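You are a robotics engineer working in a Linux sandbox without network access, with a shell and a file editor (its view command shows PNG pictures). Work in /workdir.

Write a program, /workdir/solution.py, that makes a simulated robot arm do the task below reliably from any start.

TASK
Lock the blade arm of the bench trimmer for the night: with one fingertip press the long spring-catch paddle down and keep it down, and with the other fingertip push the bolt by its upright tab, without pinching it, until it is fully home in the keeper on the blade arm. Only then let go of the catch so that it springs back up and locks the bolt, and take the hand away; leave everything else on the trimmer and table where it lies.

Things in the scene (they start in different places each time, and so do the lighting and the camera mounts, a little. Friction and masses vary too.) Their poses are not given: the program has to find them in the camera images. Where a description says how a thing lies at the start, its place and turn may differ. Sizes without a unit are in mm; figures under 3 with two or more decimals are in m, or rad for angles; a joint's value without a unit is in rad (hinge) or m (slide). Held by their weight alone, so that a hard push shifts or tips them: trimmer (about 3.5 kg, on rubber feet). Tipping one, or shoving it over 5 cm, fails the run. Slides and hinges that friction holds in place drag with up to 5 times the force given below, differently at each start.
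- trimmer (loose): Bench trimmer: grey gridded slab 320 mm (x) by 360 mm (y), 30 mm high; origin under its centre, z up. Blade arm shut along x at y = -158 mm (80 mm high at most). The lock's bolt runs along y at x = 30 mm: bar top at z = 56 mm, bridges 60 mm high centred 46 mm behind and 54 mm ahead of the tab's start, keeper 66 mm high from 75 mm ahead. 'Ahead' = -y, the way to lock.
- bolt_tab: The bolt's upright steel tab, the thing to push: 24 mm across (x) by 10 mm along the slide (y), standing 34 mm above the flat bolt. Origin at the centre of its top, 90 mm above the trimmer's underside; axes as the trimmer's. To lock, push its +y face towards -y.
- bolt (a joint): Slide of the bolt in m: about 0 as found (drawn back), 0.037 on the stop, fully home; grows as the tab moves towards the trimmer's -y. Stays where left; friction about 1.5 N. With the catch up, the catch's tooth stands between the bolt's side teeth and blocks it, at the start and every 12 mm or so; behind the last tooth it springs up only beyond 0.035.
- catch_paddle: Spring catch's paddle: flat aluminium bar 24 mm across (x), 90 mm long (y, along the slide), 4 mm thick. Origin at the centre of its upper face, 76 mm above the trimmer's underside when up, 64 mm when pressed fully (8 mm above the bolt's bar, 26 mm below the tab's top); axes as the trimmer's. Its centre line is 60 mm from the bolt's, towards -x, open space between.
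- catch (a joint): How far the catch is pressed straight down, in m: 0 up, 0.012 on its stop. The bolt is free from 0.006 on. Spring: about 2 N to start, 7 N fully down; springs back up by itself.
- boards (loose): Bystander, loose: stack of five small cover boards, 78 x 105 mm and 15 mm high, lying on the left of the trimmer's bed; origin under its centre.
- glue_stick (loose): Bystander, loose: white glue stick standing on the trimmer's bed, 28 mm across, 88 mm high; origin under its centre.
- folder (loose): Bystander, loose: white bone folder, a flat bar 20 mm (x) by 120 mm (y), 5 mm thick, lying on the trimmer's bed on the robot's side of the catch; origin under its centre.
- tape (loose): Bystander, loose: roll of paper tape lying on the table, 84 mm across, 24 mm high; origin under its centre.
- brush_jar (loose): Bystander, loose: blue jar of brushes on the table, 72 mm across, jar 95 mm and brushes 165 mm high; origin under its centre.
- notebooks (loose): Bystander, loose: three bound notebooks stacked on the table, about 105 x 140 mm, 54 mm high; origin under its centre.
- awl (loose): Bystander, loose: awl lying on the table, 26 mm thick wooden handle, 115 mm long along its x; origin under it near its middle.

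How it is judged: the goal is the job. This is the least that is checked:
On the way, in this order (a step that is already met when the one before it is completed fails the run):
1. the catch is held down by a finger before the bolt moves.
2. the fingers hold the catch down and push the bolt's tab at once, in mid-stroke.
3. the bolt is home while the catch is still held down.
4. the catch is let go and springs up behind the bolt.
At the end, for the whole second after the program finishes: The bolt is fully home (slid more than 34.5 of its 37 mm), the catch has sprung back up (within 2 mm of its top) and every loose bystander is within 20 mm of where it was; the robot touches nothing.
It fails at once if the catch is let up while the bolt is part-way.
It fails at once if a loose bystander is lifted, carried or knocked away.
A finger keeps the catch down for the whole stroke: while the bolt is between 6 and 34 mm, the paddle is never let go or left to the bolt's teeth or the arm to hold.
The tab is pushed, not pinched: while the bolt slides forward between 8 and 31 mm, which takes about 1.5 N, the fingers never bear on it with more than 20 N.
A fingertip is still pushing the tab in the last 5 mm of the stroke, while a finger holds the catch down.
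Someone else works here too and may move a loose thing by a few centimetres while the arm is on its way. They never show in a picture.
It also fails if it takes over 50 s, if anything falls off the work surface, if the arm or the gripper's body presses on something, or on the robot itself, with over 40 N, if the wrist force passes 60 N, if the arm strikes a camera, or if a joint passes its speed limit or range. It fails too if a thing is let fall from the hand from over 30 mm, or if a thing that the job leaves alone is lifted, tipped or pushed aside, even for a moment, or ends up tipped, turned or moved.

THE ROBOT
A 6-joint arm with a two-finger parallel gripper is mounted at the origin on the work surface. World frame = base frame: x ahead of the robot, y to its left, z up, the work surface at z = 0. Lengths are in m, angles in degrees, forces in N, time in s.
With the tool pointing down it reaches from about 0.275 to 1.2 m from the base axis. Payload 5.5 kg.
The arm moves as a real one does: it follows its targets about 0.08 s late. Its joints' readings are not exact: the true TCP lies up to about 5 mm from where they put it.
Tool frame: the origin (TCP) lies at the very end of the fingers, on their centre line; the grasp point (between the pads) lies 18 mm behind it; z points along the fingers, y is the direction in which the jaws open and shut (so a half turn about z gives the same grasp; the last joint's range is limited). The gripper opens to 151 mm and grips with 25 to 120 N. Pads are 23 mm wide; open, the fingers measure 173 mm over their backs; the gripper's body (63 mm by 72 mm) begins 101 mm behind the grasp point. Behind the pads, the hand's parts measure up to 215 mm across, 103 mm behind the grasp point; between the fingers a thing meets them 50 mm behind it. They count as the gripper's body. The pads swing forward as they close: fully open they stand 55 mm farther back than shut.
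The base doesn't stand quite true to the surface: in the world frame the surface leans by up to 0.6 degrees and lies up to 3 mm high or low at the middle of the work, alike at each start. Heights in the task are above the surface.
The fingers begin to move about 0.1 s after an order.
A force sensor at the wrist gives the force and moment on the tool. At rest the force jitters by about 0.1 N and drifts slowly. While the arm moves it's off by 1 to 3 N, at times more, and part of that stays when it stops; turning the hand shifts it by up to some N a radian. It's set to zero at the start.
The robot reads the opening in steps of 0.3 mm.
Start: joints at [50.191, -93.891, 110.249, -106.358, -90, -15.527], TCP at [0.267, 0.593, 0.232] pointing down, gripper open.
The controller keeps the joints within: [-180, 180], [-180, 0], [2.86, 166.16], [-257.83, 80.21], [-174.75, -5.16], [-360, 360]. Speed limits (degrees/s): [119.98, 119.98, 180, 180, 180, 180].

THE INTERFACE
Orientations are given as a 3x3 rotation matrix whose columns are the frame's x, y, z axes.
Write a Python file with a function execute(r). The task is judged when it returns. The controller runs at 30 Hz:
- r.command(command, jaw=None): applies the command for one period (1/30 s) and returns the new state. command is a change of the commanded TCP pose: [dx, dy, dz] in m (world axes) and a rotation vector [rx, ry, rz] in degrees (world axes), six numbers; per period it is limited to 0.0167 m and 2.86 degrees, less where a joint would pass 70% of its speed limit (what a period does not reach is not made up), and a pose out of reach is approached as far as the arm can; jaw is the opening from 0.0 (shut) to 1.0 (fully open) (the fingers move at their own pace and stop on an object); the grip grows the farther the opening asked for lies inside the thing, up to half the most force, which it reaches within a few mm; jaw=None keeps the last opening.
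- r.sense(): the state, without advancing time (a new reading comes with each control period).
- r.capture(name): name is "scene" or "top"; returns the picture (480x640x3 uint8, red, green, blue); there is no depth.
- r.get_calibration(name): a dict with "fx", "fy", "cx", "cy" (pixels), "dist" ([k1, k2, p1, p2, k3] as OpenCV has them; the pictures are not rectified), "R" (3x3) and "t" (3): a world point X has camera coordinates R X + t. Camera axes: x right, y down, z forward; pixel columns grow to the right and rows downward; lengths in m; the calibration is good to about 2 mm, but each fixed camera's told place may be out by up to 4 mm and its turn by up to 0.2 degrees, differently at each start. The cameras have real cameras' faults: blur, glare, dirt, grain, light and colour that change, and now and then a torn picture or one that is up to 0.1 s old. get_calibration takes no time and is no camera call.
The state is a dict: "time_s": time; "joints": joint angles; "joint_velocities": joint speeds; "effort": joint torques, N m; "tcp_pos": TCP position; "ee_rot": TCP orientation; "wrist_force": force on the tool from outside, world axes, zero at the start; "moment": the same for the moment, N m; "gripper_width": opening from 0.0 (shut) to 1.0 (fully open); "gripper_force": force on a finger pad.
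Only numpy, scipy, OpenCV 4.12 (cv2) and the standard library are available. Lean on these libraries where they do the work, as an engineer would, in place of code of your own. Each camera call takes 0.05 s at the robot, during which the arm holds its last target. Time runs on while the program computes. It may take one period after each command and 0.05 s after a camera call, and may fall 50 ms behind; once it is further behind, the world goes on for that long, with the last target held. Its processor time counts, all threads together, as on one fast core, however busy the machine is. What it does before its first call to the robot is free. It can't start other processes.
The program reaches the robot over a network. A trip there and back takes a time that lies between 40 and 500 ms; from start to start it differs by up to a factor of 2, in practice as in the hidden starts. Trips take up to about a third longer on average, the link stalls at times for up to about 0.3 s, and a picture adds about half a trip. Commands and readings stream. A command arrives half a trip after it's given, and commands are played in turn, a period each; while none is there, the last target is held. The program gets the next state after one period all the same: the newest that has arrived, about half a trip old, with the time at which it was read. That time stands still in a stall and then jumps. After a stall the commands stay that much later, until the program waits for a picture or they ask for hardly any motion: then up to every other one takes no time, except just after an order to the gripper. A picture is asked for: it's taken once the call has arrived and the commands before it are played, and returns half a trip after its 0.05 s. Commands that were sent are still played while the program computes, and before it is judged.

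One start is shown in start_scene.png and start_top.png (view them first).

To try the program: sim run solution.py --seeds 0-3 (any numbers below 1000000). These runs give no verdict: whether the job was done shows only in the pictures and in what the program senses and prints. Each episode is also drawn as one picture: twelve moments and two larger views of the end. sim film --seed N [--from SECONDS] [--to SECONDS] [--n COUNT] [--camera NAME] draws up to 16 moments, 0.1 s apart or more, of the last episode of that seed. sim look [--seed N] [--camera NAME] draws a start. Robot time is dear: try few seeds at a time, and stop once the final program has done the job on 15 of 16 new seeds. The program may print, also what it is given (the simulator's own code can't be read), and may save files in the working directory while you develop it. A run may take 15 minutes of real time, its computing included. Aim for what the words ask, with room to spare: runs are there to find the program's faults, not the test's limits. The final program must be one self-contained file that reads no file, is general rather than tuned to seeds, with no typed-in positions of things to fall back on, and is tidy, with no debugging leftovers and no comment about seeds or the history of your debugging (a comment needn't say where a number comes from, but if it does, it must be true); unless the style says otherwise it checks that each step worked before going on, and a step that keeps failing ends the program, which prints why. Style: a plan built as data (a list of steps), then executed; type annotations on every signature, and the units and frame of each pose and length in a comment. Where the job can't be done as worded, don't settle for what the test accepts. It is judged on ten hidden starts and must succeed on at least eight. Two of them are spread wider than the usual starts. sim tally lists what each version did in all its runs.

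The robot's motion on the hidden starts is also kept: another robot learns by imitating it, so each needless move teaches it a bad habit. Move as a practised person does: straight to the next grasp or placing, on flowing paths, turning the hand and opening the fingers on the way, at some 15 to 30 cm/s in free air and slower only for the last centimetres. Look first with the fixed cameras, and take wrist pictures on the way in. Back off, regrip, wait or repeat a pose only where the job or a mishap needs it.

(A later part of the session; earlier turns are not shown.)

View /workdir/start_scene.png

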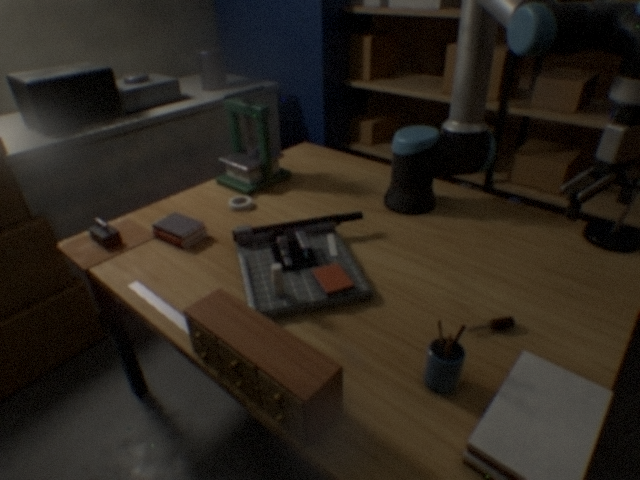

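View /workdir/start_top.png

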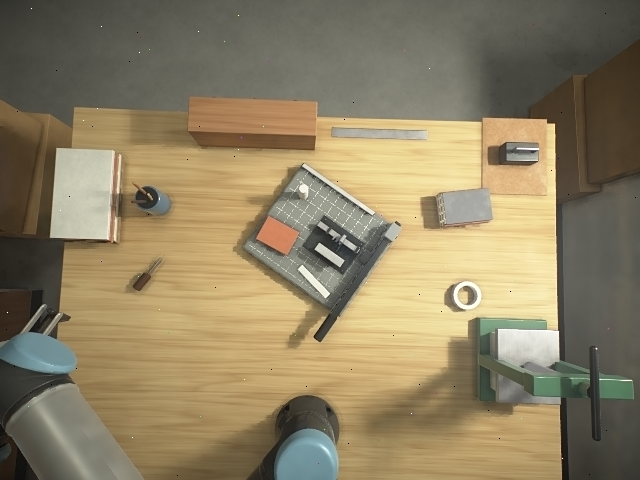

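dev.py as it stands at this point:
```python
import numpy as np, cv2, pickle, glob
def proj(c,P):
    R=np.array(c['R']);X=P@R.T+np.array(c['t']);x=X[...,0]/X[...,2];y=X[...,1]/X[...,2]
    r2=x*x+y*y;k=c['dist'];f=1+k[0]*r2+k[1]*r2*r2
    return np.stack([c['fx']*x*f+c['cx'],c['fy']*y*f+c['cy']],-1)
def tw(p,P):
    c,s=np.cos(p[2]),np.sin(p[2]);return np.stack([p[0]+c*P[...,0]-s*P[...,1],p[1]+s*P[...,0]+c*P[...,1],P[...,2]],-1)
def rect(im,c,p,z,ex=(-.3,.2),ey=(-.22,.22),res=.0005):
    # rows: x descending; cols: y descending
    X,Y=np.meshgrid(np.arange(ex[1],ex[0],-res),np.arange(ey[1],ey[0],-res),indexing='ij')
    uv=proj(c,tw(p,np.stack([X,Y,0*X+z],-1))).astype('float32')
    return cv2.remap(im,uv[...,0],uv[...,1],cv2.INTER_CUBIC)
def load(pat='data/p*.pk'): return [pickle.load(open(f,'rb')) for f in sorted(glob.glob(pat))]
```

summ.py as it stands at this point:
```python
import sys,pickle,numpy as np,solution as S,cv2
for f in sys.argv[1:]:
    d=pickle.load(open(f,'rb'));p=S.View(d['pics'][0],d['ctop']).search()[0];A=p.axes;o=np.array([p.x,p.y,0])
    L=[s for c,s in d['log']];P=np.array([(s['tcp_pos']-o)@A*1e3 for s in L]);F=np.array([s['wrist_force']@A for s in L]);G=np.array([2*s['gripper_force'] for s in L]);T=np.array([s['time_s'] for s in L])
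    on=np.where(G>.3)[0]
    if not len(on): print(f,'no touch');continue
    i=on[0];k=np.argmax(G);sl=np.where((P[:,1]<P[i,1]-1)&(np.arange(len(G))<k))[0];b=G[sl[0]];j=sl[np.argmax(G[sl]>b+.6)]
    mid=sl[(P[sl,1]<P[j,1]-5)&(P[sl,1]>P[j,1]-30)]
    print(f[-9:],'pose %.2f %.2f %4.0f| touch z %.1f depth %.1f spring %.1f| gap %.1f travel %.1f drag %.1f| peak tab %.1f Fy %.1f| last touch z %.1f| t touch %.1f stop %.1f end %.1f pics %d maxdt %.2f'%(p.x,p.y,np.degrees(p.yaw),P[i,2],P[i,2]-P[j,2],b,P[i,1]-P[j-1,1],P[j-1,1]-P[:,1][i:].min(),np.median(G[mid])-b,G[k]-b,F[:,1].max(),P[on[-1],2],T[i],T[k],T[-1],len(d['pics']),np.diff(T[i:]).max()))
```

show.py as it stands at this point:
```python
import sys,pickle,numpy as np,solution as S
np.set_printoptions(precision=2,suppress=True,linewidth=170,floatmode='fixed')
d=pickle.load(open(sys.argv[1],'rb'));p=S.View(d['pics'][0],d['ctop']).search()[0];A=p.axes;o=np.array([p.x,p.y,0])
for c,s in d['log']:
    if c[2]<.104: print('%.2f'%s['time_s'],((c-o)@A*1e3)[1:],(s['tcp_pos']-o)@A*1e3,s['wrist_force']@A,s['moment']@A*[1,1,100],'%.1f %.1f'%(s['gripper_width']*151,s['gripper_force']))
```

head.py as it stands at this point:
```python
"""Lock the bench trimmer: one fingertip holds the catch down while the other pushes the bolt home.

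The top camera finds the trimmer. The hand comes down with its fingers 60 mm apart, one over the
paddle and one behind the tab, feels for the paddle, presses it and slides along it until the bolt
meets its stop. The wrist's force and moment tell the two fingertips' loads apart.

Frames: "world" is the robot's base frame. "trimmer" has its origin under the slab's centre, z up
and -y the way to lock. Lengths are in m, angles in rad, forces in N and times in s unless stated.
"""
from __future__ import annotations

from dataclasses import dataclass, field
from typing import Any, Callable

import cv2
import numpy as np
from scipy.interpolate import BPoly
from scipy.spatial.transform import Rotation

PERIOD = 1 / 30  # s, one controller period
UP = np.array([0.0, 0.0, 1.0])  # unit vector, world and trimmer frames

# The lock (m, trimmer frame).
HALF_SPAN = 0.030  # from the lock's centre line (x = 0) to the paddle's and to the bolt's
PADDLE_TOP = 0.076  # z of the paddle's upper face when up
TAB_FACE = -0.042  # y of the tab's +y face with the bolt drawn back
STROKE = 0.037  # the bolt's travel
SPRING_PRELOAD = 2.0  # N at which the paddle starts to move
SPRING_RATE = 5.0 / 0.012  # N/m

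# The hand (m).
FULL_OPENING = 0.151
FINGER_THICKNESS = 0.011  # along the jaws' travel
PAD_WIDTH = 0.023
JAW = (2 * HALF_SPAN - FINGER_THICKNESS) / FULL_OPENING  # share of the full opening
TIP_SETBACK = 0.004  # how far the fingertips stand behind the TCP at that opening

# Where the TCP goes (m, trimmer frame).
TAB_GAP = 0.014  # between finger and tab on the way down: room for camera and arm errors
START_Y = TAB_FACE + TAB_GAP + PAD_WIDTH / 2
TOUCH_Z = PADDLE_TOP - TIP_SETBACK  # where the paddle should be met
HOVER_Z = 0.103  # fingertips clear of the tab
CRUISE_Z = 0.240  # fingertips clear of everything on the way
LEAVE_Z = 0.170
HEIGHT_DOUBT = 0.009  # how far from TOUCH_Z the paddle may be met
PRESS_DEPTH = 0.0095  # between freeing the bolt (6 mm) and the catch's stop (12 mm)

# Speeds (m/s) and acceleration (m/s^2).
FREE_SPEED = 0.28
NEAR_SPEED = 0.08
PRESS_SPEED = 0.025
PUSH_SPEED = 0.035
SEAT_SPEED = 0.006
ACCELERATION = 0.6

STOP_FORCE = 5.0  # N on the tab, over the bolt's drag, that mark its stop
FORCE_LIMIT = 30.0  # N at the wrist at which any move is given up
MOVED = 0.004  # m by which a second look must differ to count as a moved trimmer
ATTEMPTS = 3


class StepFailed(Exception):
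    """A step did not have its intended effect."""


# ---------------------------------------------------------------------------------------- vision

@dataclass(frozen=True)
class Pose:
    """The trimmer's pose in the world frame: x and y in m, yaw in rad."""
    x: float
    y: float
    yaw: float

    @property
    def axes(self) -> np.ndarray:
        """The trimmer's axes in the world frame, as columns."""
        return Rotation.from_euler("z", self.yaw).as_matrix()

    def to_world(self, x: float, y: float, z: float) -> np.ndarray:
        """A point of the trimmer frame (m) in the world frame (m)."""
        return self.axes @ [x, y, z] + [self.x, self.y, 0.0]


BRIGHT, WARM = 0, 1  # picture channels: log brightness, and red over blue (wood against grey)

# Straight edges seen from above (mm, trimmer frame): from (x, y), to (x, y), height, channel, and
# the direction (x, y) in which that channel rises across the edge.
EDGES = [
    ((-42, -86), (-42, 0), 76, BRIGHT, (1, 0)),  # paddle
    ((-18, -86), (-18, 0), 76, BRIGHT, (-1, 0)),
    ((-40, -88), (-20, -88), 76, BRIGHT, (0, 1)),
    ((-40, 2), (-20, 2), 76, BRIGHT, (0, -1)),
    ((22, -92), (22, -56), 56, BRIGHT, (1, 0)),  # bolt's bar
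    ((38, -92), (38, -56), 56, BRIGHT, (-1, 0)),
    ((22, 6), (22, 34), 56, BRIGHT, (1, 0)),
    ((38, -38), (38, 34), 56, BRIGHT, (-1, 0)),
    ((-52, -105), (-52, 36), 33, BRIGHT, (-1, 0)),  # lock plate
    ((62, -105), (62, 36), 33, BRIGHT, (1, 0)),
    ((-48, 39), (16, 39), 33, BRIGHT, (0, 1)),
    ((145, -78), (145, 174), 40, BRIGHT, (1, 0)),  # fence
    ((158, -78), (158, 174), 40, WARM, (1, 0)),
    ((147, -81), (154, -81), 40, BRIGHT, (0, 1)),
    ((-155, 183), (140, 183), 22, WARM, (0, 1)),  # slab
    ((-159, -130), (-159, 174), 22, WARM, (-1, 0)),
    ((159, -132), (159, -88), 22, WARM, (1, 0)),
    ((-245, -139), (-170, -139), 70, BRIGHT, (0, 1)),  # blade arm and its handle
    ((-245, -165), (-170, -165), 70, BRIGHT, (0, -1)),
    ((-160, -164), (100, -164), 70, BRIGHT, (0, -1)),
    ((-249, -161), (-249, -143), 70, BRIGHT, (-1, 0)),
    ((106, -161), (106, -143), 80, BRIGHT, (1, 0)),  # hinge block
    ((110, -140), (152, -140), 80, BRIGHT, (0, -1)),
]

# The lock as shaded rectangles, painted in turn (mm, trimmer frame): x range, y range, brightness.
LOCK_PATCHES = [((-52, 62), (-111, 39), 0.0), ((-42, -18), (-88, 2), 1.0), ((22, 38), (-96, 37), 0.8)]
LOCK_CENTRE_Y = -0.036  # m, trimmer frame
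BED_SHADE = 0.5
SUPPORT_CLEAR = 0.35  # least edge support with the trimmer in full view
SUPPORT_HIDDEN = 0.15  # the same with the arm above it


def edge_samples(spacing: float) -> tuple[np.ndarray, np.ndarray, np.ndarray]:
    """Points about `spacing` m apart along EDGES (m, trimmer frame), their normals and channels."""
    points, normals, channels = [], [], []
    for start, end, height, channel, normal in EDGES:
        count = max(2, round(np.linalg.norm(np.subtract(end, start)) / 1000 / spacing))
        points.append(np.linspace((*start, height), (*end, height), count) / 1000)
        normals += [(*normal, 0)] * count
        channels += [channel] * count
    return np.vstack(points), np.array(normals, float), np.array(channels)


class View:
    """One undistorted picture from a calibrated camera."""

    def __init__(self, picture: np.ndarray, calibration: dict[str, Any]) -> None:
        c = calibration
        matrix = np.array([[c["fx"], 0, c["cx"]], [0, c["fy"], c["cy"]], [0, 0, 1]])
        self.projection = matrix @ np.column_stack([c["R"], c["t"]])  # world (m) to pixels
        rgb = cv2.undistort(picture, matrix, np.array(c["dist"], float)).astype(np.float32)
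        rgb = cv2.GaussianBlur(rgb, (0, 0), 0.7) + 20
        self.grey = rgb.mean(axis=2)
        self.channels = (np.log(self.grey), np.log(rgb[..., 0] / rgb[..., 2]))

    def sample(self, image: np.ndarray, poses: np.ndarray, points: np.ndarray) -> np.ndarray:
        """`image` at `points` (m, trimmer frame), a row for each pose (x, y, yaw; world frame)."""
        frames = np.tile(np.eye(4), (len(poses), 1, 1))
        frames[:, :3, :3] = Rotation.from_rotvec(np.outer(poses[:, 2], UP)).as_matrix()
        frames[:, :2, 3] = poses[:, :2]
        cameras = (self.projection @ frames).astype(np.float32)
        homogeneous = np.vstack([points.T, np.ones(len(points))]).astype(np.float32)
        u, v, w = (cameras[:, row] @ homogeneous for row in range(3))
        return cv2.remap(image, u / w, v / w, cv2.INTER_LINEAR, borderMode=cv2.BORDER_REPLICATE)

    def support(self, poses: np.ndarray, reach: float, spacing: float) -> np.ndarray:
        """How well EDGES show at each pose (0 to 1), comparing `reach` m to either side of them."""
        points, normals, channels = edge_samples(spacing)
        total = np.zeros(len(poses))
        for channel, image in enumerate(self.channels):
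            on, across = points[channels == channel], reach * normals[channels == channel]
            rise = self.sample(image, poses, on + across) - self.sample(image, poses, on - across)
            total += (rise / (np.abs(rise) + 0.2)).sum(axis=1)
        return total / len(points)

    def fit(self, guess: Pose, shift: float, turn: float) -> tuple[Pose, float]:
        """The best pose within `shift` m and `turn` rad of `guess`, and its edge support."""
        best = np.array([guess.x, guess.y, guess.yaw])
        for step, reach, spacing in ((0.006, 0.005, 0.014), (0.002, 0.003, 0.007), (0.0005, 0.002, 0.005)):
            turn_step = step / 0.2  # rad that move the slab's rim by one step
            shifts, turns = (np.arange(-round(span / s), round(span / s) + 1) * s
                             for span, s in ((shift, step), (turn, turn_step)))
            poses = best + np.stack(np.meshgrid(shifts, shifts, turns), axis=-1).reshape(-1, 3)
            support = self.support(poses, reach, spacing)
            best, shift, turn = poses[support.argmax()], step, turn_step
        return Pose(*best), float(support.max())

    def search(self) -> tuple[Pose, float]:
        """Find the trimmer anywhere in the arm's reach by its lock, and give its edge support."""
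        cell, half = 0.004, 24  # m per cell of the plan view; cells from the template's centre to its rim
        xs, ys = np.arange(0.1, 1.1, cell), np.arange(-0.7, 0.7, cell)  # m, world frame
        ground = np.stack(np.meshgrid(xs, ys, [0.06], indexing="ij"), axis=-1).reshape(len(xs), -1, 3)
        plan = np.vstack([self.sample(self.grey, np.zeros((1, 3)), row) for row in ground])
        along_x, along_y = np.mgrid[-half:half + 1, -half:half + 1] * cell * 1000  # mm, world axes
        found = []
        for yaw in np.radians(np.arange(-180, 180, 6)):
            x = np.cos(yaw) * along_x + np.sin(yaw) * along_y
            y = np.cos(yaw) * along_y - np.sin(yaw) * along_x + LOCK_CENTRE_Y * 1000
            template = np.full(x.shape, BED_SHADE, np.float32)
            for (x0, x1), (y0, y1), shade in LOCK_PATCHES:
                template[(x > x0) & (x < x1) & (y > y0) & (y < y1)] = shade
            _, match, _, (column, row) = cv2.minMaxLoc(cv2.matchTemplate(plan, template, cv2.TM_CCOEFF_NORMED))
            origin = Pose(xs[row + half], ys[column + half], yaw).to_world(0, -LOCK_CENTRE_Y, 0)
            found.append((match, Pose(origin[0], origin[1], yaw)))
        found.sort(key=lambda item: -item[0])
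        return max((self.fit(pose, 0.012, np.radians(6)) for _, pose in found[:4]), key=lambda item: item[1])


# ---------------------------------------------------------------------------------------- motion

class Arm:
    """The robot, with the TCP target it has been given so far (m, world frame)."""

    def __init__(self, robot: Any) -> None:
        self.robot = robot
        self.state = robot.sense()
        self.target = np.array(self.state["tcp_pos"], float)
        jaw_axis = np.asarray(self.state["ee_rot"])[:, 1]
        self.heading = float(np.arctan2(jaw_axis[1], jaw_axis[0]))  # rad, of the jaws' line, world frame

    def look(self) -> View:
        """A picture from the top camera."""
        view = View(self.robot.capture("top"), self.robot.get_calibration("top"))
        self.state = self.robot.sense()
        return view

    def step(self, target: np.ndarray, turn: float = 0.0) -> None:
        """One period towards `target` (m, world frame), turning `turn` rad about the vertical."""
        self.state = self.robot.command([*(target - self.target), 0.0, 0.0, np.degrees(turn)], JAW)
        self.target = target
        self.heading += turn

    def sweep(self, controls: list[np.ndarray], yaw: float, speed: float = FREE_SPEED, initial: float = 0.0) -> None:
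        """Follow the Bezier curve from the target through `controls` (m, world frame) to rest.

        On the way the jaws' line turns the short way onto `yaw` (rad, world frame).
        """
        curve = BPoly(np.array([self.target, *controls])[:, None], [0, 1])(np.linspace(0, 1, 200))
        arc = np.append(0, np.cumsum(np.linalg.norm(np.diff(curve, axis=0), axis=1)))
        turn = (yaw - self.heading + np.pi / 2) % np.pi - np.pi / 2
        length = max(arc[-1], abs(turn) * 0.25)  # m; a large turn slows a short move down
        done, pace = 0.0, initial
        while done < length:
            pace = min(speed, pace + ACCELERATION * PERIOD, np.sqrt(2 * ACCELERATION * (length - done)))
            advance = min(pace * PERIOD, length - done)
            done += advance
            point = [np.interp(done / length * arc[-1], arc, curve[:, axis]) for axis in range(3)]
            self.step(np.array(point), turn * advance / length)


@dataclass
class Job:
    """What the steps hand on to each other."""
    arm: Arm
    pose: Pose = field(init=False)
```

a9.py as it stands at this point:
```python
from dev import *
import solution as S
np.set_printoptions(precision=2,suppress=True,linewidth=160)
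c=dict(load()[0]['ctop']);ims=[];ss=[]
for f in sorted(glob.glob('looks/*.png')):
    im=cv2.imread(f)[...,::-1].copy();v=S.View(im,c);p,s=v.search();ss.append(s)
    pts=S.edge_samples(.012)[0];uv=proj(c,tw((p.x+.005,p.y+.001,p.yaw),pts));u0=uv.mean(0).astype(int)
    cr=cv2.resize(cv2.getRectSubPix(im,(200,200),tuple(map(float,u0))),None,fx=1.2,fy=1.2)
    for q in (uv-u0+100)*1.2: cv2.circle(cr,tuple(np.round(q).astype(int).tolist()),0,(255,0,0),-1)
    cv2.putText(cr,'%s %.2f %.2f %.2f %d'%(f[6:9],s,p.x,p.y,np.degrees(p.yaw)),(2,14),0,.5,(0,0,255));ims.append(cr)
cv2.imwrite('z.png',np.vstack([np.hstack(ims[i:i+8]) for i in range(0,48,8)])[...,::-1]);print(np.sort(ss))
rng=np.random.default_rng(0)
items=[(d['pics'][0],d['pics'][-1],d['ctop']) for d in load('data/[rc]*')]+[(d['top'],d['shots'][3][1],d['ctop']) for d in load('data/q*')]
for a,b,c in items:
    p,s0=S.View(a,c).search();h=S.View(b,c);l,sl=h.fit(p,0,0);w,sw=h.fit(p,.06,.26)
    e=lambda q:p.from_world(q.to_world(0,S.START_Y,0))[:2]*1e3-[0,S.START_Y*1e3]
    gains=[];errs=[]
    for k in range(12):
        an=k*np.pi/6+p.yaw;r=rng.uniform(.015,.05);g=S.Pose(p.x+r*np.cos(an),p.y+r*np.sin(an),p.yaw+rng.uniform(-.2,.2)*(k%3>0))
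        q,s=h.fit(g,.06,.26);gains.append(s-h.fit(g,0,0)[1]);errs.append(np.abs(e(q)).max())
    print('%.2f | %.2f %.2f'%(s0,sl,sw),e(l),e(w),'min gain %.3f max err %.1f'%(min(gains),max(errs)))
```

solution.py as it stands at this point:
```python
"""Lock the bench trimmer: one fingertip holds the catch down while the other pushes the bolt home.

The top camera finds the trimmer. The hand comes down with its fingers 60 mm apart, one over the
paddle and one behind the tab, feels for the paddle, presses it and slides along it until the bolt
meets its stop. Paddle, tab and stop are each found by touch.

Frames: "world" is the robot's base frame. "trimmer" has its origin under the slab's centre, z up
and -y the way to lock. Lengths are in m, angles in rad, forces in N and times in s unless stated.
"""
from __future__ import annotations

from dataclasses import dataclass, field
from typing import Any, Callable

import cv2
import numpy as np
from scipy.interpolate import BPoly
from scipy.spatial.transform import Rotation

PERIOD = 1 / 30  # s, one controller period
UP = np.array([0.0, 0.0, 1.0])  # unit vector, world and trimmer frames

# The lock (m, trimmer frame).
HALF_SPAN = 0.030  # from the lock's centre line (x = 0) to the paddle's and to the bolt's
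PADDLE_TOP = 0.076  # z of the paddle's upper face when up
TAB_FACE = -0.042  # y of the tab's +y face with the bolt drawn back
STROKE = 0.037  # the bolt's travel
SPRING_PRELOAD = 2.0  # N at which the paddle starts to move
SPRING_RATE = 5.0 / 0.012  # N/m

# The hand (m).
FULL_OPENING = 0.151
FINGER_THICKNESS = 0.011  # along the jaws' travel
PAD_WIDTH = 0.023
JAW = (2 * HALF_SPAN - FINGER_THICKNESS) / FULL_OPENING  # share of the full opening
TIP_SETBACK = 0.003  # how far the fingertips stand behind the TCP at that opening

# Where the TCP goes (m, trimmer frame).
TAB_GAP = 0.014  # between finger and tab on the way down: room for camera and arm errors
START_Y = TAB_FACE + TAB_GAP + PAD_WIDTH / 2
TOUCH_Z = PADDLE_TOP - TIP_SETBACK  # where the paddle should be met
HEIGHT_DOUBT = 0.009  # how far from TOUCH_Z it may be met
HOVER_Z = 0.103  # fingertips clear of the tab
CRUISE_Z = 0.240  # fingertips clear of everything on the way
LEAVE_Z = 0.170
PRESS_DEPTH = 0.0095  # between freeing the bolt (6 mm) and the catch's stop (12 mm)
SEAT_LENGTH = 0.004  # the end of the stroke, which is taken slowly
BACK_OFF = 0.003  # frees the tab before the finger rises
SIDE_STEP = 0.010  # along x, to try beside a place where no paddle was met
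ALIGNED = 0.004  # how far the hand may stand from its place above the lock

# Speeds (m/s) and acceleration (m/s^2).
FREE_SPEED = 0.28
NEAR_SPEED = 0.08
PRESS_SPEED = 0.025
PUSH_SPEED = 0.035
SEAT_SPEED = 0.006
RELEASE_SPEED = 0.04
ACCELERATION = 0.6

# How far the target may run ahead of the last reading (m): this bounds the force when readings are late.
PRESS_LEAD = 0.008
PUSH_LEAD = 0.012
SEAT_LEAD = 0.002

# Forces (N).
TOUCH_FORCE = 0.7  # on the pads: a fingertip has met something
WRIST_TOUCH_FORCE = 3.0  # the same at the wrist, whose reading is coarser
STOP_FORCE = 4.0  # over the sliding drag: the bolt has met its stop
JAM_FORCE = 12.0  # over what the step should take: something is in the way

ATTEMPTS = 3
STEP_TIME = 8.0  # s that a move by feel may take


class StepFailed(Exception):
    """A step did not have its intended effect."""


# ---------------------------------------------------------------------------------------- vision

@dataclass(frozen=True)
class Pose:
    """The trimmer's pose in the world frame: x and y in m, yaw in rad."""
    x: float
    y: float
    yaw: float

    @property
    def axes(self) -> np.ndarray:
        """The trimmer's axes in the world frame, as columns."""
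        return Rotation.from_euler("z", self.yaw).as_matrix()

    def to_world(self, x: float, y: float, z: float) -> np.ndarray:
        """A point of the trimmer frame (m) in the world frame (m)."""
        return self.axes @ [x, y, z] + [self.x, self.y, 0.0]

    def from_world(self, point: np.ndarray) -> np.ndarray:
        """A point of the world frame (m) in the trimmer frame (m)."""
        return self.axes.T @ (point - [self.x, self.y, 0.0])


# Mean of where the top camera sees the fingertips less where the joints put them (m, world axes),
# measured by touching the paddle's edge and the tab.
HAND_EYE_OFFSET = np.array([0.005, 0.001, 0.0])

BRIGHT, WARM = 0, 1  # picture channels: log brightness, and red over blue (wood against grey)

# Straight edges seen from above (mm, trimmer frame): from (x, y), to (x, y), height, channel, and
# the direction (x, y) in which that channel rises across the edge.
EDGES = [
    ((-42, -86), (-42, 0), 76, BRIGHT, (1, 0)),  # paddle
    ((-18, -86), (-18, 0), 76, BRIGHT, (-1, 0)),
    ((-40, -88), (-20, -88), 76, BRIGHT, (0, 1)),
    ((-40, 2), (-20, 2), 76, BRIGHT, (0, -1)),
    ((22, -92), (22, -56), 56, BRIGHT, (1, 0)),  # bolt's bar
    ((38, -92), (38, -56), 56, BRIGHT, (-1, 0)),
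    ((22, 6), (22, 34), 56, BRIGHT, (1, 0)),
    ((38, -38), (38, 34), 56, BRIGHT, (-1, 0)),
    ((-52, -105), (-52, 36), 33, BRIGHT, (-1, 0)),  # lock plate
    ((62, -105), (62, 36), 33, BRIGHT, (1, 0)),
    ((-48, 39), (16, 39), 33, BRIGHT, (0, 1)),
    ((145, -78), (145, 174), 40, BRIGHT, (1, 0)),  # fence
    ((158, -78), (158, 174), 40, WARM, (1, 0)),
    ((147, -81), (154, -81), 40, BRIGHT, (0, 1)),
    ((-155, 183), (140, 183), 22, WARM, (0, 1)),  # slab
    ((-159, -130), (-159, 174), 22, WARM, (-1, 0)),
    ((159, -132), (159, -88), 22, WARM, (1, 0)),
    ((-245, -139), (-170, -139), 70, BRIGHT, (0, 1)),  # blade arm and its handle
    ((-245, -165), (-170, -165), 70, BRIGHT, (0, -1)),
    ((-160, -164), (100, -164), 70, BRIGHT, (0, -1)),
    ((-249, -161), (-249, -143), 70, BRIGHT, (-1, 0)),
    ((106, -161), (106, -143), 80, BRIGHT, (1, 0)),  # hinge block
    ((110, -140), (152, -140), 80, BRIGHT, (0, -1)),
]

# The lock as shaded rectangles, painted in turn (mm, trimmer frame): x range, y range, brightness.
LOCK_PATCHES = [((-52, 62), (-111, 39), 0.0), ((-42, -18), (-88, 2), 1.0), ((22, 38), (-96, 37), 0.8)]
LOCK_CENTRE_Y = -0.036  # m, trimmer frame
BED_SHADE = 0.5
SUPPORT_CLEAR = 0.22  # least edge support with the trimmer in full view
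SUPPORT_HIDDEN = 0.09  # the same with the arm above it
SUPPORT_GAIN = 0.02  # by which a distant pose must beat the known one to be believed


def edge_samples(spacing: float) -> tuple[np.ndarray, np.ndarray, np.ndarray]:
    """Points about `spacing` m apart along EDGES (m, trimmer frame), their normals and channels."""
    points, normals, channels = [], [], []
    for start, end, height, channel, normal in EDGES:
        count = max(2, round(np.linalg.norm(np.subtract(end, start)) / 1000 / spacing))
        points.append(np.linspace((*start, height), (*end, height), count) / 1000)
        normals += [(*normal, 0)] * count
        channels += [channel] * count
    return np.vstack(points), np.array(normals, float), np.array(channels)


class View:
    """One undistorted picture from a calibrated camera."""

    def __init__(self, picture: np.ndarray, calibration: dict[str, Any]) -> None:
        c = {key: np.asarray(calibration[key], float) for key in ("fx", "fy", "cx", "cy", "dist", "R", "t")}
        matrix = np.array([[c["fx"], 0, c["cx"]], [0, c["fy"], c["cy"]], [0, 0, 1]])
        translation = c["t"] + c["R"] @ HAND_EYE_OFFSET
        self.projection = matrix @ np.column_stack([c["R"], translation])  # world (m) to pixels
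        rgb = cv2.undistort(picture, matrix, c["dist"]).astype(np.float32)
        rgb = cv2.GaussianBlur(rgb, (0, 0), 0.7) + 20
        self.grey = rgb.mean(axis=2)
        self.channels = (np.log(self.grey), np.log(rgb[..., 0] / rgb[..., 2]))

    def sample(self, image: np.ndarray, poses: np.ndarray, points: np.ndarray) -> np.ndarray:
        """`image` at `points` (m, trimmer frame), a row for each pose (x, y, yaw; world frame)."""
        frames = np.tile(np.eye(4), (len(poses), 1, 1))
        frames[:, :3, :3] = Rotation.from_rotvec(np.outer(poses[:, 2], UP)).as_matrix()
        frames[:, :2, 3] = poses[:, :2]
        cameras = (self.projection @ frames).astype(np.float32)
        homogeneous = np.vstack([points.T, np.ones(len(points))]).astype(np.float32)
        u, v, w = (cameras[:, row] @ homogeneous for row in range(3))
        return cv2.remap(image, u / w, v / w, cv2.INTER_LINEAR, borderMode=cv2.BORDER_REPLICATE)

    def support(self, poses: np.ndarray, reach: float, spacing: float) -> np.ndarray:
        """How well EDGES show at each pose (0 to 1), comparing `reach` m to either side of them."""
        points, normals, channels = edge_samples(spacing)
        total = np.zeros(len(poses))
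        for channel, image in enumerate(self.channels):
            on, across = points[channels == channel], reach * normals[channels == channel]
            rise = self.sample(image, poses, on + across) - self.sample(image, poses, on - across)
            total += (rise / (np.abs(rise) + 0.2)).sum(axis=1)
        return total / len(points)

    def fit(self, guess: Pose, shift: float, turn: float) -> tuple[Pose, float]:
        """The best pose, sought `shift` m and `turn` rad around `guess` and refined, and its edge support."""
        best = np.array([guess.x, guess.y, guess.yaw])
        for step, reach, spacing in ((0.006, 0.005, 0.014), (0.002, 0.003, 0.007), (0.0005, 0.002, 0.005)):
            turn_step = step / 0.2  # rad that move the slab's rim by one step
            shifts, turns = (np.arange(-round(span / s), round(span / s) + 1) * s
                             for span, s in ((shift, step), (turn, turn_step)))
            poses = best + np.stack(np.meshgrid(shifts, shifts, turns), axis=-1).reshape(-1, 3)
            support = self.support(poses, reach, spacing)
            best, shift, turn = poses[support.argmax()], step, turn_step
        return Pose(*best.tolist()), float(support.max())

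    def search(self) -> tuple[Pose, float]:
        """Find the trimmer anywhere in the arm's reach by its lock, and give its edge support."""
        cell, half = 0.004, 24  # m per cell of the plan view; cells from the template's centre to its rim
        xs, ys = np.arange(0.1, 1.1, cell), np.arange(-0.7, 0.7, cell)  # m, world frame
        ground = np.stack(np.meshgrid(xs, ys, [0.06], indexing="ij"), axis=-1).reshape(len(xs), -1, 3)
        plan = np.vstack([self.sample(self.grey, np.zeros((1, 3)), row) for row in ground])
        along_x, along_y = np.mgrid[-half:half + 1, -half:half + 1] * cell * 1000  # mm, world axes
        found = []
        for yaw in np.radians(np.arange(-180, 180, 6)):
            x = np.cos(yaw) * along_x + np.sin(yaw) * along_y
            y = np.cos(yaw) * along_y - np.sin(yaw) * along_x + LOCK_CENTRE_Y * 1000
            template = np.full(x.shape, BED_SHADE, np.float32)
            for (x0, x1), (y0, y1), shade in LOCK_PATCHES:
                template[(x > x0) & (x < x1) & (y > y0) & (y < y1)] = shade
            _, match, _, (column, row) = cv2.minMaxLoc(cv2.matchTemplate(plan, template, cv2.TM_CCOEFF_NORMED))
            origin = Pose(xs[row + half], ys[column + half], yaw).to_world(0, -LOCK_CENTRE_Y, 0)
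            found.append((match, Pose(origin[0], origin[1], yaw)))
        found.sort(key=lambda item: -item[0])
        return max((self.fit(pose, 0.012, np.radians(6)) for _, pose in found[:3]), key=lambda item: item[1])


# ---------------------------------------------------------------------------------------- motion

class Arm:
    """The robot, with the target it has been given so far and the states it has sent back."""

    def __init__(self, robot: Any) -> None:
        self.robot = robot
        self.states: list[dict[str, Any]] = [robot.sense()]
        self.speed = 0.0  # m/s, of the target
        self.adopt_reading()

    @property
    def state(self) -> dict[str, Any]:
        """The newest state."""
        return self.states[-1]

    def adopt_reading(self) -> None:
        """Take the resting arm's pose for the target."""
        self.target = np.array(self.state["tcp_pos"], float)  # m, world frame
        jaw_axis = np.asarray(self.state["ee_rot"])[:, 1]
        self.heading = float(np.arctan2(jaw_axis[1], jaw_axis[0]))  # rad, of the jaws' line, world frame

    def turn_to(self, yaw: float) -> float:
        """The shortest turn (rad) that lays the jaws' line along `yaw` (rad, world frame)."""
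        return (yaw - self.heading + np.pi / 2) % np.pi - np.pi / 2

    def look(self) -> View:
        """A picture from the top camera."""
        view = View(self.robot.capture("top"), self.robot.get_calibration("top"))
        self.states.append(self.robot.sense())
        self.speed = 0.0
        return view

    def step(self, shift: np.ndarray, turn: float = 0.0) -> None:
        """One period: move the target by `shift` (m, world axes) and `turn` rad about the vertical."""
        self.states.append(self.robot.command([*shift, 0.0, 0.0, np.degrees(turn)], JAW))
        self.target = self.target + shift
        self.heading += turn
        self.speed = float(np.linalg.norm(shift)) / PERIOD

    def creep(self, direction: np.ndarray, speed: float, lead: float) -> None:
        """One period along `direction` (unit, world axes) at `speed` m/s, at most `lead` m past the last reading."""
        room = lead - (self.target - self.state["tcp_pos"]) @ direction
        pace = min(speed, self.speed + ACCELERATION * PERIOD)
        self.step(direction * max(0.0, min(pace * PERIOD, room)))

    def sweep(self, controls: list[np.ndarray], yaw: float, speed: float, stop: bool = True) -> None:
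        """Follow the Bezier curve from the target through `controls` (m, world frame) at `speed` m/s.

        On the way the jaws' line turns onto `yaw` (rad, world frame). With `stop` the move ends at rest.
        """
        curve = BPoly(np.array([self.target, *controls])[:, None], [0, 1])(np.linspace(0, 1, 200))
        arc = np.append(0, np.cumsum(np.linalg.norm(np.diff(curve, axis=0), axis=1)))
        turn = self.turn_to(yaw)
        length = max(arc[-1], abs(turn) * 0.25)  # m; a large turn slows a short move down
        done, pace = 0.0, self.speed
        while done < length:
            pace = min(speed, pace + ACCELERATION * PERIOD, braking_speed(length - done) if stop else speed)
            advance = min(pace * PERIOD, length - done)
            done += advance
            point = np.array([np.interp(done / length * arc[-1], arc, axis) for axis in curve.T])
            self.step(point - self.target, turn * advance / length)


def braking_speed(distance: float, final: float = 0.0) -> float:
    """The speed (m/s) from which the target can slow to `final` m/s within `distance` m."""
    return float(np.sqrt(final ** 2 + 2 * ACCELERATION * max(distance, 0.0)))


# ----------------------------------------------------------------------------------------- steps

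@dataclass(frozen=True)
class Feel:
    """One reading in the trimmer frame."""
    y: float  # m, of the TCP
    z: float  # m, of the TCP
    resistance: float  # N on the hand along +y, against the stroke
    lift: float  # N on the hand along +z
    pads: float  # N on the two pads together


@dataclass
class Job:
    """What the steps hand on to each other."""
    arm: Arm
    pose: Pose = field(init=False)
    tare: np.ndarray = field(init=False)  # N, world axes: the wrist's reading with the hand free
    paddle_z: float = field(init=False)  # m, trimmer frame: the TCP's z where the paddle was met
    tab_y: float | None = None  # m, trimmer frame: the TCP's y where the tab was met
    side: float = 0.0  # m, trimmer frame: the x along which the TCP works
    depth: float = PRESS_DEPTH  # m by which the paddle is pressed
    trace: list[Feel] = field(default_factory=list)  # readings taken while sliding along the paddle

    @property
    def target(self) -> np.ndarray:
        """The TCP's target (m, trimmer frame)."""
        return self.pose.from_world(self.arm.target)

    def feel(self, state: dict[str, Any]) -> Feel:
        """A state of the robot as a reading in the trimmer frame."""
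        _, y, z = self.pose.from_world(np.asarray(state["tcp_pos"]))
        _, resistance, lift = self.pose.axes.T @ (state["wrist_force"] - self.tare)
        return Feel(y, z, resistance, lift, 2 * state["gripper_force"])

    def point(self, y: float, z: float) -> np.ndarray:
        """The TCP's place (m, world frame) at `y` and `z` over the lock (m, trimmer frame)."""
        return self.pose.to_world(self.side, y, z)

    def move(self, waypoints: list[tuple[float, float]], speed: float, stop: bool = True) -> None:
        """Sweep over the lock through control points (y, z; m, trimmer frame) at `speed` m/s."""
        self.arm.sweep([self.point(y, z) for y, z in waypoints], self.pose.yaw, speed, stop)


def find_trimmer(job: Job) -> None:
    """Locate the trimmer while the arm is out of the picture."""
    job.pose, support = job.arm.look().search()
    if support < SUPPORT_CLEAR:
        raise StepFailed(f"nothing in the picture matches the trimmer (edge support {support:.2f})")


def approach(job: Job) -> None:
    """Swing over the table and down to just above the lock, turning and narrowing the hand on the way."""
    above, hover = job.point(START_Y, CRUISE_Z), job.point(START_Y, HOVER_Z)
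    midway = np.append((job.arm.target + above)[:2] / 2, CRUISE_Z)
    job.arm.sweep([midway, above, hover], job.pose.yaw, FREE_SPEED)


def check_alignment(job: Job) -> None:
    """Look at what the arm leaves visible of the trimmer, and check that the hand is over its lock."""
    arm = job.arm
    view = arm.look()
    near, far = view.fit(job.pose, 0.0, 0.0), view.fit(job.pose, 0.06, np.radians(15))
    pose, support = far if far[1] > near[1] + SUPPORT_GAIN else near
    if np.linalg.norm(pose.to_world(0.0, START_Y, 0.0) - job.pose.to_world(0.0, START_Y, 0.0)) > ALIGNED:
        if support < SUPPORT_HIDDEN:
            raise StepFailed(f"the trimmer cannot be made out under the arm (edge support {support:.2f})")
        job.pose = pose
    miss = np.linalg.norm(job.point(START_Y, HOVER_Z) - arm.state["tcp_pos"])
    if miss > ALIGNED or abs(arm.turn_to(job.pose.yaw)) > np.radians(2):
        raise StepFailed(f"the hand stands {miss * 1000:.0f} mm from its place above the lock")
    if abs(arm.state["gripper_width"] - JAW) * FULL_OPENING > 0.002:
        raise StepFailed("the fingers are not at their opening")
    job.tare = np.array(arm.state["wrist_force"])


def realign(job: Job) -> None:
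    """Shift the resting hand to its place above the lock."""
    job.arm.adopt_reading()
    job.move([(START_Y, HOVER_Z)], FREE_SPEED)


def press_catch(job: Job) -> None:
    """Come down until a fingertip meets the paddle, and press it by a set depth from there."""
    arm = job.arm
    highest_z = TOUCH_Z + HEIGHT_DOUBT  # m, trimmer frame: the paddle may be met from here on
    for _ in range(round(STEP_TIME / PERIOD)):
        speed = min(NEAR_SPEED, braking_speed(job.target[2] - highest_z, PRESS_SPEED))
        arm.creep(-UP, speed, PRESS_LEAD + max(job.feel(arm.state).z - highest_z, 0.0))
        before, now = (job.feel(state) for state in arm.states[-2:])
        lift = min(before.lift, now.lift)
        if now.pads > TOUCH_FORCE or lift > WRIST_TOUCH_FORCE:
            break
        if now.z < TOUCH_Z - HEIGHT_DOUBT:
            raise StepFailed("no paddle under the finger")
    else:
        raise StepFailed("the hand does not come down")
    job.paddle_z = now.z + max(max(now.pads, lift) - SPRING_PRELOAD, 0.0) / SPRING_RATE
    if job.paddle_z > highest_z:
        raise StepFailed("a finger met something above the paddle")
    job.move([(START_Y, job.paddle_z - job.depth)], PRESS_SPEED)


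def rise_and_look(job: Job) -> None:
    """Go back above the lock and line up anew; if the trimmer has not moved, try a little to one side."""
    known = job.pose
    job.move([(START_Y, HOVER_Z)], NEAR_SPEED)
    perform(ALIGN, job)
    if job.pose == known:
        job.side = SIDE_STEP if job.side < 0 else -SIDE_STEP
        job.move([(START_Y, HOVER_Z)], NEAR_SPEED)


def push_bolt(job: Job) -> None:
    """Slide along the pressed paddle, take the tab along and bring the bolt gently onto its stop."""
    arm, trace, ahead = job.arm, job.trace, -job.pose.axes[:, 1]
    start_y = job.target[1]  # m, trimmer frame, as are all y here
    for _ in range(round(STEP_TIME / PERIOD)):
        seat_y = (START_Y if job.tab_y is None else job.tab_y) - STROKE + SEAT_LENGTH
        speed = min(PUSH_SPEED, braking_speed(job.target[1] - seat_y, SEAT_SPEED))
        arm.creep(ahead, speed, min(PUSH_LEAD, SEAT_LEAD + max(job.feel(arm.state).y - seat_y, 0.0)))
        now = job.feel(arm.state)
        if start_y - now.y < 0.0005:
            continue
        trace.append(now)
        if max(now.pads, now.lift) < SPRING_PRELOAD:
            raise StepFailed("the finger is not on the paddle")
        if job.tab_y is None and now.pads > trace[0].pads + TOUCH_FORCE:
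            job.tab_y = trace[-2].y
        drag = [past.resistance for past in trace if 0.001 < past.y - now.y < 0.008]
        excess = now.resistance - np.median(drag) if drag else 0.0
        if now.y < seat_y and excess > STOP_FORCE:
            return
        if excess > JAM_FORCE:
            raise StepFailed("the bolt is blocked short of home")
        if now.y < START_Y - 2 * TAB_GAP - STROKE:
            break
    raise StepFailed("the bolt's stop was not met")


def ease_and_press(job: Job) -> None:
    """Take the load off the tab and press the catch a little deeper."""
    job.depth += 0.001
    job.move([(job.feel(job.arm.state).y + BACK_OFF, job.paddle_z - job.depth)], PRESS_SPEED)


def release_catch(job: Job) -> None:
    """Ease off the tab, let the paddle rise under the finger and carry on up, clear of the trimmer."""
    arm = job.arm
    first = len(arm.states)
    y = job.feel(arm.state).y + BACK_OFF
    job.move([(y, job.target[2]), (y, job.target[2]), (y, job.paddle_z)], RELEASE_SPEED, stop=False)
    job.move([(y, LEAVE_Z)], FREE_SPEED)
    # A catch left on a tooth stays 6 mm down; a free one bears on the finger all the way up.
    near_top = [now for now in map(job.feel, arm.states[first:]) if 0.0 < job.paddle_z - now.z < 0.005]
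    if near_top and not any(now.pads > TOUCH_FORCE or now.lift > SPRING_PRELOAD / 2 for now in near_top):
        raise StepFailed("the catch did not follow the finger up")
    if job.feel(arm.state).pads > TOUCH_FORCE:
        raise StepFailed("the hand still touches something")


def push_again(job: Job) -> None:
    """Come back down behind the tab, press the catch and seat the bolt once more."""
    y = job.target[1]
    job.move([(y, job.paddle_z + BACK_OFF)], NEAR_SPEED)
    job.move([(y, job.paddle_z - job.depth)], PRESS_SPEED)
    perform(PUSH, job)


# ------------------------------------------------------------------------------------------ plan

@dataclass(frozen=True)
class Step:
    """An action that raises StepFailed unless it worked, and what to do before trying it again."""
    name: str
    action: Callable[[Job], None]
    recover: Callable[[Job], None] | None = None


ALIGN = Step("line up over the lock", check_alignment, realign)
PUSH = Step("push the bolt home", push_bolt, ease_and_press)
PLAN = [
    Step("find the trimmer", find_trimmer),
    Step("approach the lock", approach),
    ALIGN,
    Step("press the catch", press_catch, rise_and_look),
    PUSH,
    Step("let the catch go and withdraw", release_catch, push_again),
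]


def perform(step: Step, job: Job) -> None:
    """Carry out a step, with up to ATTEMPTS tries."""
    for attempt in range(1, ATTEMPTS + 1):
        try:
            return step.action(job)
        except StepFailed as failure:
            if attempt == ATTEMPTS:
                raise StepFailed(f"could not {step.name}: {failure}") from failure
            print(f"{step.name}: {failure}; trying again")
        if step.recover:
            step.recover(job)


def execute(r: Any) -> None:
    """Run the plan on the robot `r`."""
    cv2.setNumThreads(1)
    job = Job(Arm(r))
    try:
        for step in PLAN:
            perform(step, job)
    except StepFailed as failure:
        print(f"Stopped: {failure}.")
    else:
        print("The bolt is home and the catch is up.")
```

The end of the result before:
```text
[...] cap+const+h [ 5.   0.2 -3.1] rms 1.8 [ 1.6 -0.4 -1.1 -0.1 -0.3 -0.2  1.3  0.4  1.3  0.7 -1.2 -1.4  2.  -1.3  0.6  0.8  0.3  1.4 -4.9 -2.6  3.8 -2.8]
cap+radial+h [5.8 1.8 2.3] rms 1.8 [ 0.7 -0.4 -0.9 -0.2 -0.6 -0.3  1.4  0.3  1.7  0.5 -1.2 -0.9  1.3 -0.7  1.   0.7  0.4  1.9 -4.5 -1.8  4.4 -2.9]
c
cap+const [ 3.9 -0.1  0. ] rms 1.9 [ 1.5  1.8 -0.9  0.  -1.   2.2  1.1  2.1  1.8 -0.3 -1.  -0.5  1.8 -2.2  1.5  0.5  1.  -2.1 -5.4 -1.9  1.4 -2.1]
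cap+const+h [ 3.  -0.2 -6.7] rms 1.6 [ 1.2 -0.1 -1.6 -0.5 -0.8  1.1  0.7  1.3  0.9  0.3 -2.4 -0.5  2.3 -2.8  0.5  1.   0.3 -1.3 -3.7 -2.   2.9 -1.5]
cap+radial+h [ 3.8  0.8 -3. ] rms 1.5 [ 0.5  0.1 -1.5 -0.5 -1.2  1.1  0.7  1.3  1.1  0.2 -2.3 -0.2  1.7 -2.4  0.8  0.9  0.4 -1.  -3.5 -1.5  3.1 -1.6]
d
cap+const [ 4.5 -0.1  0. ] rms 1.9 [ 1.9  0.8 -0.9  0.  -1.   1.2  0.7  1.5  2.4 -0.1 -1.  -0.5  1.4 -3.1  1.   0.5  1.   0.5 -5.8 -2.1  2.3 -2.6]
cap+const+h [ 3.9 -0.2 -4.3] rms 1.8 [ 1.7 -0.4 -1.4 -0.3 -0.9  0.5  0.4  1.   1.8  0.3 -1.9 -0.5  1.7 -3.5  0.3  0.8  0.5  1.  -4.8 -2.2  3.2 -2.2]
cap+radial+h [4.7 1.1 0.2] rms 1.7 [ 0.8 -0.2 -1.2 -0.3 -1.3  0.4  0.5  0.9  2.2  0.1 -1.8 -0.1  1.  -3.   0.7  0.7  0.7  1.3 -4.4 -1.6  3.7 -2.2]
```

```bash
cd /workdir; python3 - <<'E'
s=open('solution.py').read()
def rep(a,b):
    global s
    assert s.count(a)==1,a
    s=s.replace(a,b)
a=s.index('# Mean of where the top');b=s.index('BRIGHT, WARM = 0, 1');s=s[:a]+s[b:]
rep('''        translation = c["t"] + c["R"] @ HAND_EYE_OFFSET
''','')
rep('[c["R"], translation]','[c["R"], c["t"]]')
rep('''The top camera finds the trimmer. The hand comes down with its fingers 60 mm apart, one over the
paddle and one behind the tab, feels for the paddle, presses it and slides along it until the bolt
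meets its stop. Paddle, tab and stop are each found by touch.
''','''The top camera finds the trimmer. With the hand just above the lock, a second picture shows whether
the trimmer has been moved and where the wrist really stands. The hand then comes down with its
fingertips 60 mm apart, one over the paddle and one behind the tab, presses the paddle and slides
along it until the bolt meets its stop. Paddle, tab and stop are each found by touch.
''')
rep('''to be believed
''','''to be believed

# The blue cap on top of the wrist, as the top camera sees it with the tool pointing down (m).
CAP_HEIGHT = 0.440  # above the TCP
CAP_RADII = (0.045, 0.047, 0.049)  # its outline grows as it is seen more from the side
CAP_TO_TCP = np.array([0.0054, 0.0002])  # world x, y; calibrated by touching the paddle's edge and the tab
CAP_SUPPORT = 0.2  # least support for its outline
''')
rep('''    def search(self)''','''    def hand_error(self, tcp: np.ndarray) -> np.ndarray | None:
        """Where the wrist's cap shows the TCP to be, less its reading `tcp` (m, world x and y), if it shows."""
        shifts = np.arange(-0.016, 0.0161, 0.001)  # m
        poses = np.stack(np.meshgrid(tcp[0] + shifts, tcp[1] + shifts, [0.0]), axis=-1).reshape(-1, 3)
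        angles = np.linspace(0, 2 * np.pi, 60, endpoint=False)
        rays = np.column_stack([np.cos(angles), np.sin(angles), np.zeros_like(angles)])
        support = np.zeros(len(poses))
        for radius in CAP_RADII:
            inside, outside = (self.sample(self.channels[WARM], poses, r * rays + (tcp[2] + CAP_HEIGHT) * UP)
                               for r in (radius - 0.003, radius + 0.003))
            rise = outside - inside
            support = np.maximum(support, (rise / (np.abs(rise) + 0.1)).mean(axis=1))
        if support.max() < CAP_SUPPORT:
            return None
        return poses[support.argmax(), :2] + CAP_TO_TCP - tcp[:2]

    def search(self)''')
rep("TAB_GAP = 0.014","TAB_GAP = 0.017")
rep('''ALIGNED = 0.004  # how far the hand may stand from its place above the lock
''','''POSE_DOUBT = 0.004  # by how much two measurements of one place may differ
BLEND = 0.014  # the largest sideways miss that is made up on the way down
''')
rep("speed: float, stop: bool = True) -> None:\n        \"\"\"Follow","speed: float, final: float = 0.0) -> None:\n        \"\"\"Follow")
rep("With `stop` the move ends at rest.","The move ends at `final` m/s.")
rep("braking_speed(length - done) if stop else speed)","braking_speed(length - done, final))")
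rep("speed: float, stop: bool = True) -> None:\n        \"\"\"Sweep over the lock through control points (y, z; m, trimmer frame) at `speed` m/s.","speed: float, final: float = 0.0) -> None:\n        \"\"\"Sweep through control points (y, z; m, trimmer frame) at `speed` m/s, ending at `final` m/s.")
rep("self.pose.yaw, speed, stop)","self.pose.yaw, speed, final)")
rep("RELEASE_SPEED, stop=False)","RELEASE_SPEED, final=RELEASE_SPEED)")
rep('''    pose: Pose = field(init=False)
''','''    seen: Pose = field(init=False)  # the trimmer as the camera places it
    hand_error: np.ndarray | None = None  # m, world x and y: the TCP by the camera less the TCP by the joints
''')
rep('''    @property
    def target(self)''','''    @property
    def pose(self) -> Pose:
        """The trimmer where the joints' readings will find it."""
        dx, dy = (0.0, 0.0) if self.hand_error is None else self.hand_error
        return Pose(self.seen.x - dx, self.seen.y - dy, self.seen.yaw)

    @property
    def target(self)''')
rep("job.pose, support = job.arm.look()","job.seen, support = job.arm.look()")
a=s.index('def check_alignment');b=s.index('def realign')
s=s[:a]+'''def check_alignment(job: Job) -> None:
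    """Look at the wrist and at what it leaves visible of the trimmer; check that the hand is over the lock."""
    arm = job.arm
    view = arm.look()
    tcp = np.asarray(arm.state["tcp_pos"])  # m, world frame
    if job.hand_error is None:
        job.hand_error = view.hand_error(tcp)
    near, far = view.fit(job.seen, 0.0, 0.0), view.fit(job.seen, 0.06, np.radians(15))
    seen, support = far if far[1] > near[1] + SUPPORT_GAIN else near
    if np.linalg.norm(seen.to_world(0.0, START_Y, 0.0) - job.seen.to_world(0.0, START_Y, 0.0)) > POSE_DOUBT:
        if support < SUPPORT_HIDDEN:
            raise StepFailed(f"the trimmer cannot be made out under the arm (edge support {support:.2f})")
        job.seen = seen
    miss = np.linalg.norm(job.point(START_Y, HOVER_Z) - tcp)
    if miss > BLEND or np.linalg.norm(arm.target - tcp) > POSE_DOUBT:
        raise StepFailed(f"the hand stands {miss * 1000:.0f} mm from its place above the lock")
    if abs(arm.state["gripper_width"] - JAW) * FULL_OPENING > 0.002:
        raise StepFailed("the fingers are not at their opening")
    job.tare = np.array(arm.state["wrist_force"])


'''+s[b:]
rep('''    for _ in range(round(STEP_TIME / PERIOD)):
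        speed = min(NEAR_SPEED, braking_speed(job.target[2] - highest_z, PRESS_SPEED))
        arm.creep(-UP, speed, PRESS_LEAD''','''    job.move([(START_Y, HOVER_Z), (START_Y, highest_z)], NEAR_SPEED, final=PRESS_SPEED)
    for _ in range(round(STEP_TIME / PERIOD)):
        arm.creep(-UP, PRESS_SPEED, PRESS_LEAD''')
rep('''    known = job.pose
''','''    known = job.seen
''')
rep('''    if job.pose == known:
        job.side = SIDE_STEP if job.side < 0 else -SIDE_STEP
        job.move([(START_Y, HOVER_Z)], NEAR_SPEED)
''','''    if job.seen == known:
        job.side = SIDE_STEP if job.side < 0 else -SIDE_STEP
''')
open('solution.py','w').write(s)
from dev import *
import solution as S
for d in load('data/[rc]*'):
    tcp=[c for c,s in d['log'] if c[2]<.1031][0]
    print(S.View(d['pics'][1],d['ctop']).hand_error(tcp),'no arm:',S.View(d['pics'][0],d['ctop']).hand_error(tcp))
E
cat solution.py wrap.py > t.py; for s in 144 11; do sim run t.py --seeds $s | grep -v drawn; done
cat >> t.py <<E

_ff=PLAN[0].action
def _f2(job):
    _ff(job); job.seen=Pose(job.seen.x-.02,job.seen.y+.03,job.seen.yaw-.1)
PLAN[0]=Step('find',_f2)
E
sim run t.py --seeds 109 | grep -v drawn
python3 summ.py $(ls data/r*|tail -3); python3 show.py $(ls data/r*|tail -3|head -1) | head -24
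```

```text
[0.0024 0.0002] no arm: None
[0.0094 0.0012] no arm: None
[ 0.0044 -0.0008] no arm: [-0.0046  0.0032]
[ 0.0054 -0.0008] no arm: None
[-0.0006  0.0012] no arm: [-0.0086  0.0162]
[0.0024 0.0022] no arm: [0.0064 0.0162]
[0.0014 0.0052] no arm: [ 0.0054 -0.0088]
[0.0094 0.0012] no arm: None
[ 0.0034 -0.0018] no arm: None
[0.0094 0.0002] no arm: None
[0.0014 0.0002] no arm: None
[ 0.0014 -0.0008] no arm: [ 0.0154 -0.0128]
[0.0194 0.0012] no arm: None
[-0.0006  0.0012] no arm: None
[ 0.0004 -0.0008] no arm: [-0.0106  0.0162]
[0.0014 0.0032] no arm: None
[0.0054 0.0002] no arm: [-0.0086 -0.0048]
[ 0.0024 -0.0038] no arm: None
seed 144: ran (10.24 s, 0.22 s of it while the program computed)
  peaks (forces smoothed over 0.04 s; joint_speed as a share of its limit): {'wrist_N': 20.78, 'joint_speed': 0.32}
  printed:
    The bolt is home and the catch is up.
    data/r1799222338955830908.pk
1 run
seed 11: ran (9.03 s, 0.19 s of it while the program computed)
  peaks (forces smoothed over 0.04 s; joint_speed as a share of its limit): {'wrist_N': 24.57, 'joint_speed': 0.27}
  printed:
    The bolt is home and the catch is up.
    data/r1799222352024197775.pk
1 run
seed 109: ran (10.49 s, 0.32 s of it while the program computed)
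  peaks (forces smoothed over 0.04 s; joint_speed as a share of its limit): {'wrist_N': 17.15, 'joint_speed': 0.3}
  printed:
    line up over the lock: the hand stands 33 mm from its place above the lock; trying again
    The bolt is home and the catch is up.
    data/r1799222367726448711.pk
1 run
830908.pk pose 0.52 -0.17  -46| touch z 73.5 depth 9.1 spring 4.8| gap 11.4 travel 37.5 drag 6.7| peak tab 15.6 Fy 21.3| last touch z 73.1| t touch 5.0 stop 7.8 end 8.8 pics 2 maxdt 0.04
197775.pk pose 0.51 0.14   -2| touch z 71.9 depth 9.2 spring 4.9| gap 17.3 travel 36.7 drag 7.8| peak tab 15.8 Fy 21.3| last touch z 72.4| t touch 3.9 stop 6.6 end 7.6 pics 2 maxdt 0.03
448711.pk pose 0.52 -0.04  -55| touch z 72.5 depth 8.8 spring 4.8| gap 12.7 travel 37.0 drag 3.1| peak tab 12.2 Fy 17.0| last touch z 72.1| t touch 5.1 stop 8.1 end 9.0 pics 3 maxdt 0.12
3.74 [-13.50 103.45] [ -3.51 -11.88 123.79] [ 0.71 -0.29 -0.66] [-0.11 -0.14 -0.72] 49.0 0.0
3.77 [-13.50 103.00] [ -2.12 -12.60 118.76] [ 0.67 -0.69 -1.16] [-0.08 -0.11 -0.10] 49.0 0.0
4.12 [-13.42 102.42] [ -0.05 -13.52 102.91] [0.33 0.05 0.15] [-0.00  0.02  0.16] 49.0 0.0
4.15 [-13.37 101.10] [ -0.03 -13.51 102.95] [ 0.31 -0.12  0.19] [-0.00  0.02  0.57] 49.0 0.0
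4.18 [-13.32  99.11] [ -0.01 -13.51 102.97] [0.30 0.22 0.33] [0.00 0.02 0.32] 49.0 0.0
4.22 [-13.29  96.44] [ -0.01 -13.50 102.98] [0.41 0.14 0.11] [-0.00  0.02  0.83] 49.0 0.0
4.25 [-13.27  93.78] [ -0.02 -13.47 102.94] [ 0.41 -0.06  0.38] [-0.00 -0.01  0.49] 49.0 0.0
4.28 [-13.25  91.11] [ -0.07 -13.39 102.65] [0.45 0.28 0.89] [0.01 0.01 0.92] 49.0 0.0
4.32 [-13.24  88.44] [ -0.11 -13.34 101.89] [0.60 0.26 1.36] [0.00 0.01 0.82] 49.0 0.0
4.35 [-13.24  85.78] [ -0.18 -13.29 100.49] [0.07 0.14 1.53] [-0.00  0.03  0.56] 49.0 0.0
4.38 [-13.24  83.38] [ -0.27 -13.25  98.49] [0.22 0.04 0.98] [0.00 0.02 0.49] 49.0 0.0
4.42 [-13.24  82.00] [ -0.41 -13.23  96.06] [-0.20 -0.08  0.40] [-0.00  0.04  0.40] 49.0 0.0
4.45 [-13.24  81.17] [ -0.56 -13.23  93.44] [-0.00  0.28 -0.28] [0.00 0.03 0.75] 49.0 0.0
4.48 [-13.24  80.33] [ -0.68 -13.23  90.75] [ 0.06 -0.02 -0.06] [-0.00  0.04  0.64] 49.0 0.0
4.51 [-13.24  79.50] [ -0.74 -13.23  88.72] [ 0.08 -0.05 -0.22] [0.00 0.03 0.41] 49.0 0.0
4.54 [-13.24  78.67] [ -0.82 -13.23  86.19] [ 0.52 -0.01 -0.55] [-0.00  0.02  0.63] 49.0 0.0
4.58 [-13.24  77.83] [ -0.99 -13.26  83.56] [ 0.07 -0.15 -1.19] [0.01 0.04 0.52] 49.0 0.0
4.62 [-13.24  77.00] [ -1.08 -13.28  82.08] [ 0.10  0.04 -0.70] [-0.00  0.04  0.59] 49.0 0.0
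4.65 [-13.24  76.17] [ -1.06 -13.28  80.99] [-0.05  0.28 -0.31] [ 0.01  0.03 -0.18] 49.0 0.0
4.68 [-13.24  75.33] [ -1.01 -13.26  80.10] [ 0.01 -0.06 -0.05] [-0.01  0.03 -0.08] 49.0 0.0
4.72 [-13.24  74.50] [ -0.95 -13.25  79.27] [ 0.43 -0.02 -0.26] [0.00 0.02 0.30] 49.0 0.0
4.75 [-13.24  73.67] [ -0.91 -13.25  78.46] [ 0.50 -0.10 -0.00] [-0.00  0.02 -0.05] 49.0 0.0
4.78 [-13.24  72.83] [ -0.88 -13.24  77.65] [ 0.38 -0.20  0.13] [-0.00  0.02  0.40] 49.0 0.0
4.82 [-13.24  72.00] [ -0.87 -13.24  76.83] [ 0.03 -0.20  0.24] [-0.01  0.03  0.43] 49.0 0.0
Exception ignored on flushing sys.stdout:
BrokenPipeError: [Errno 32] Broken pipe
```

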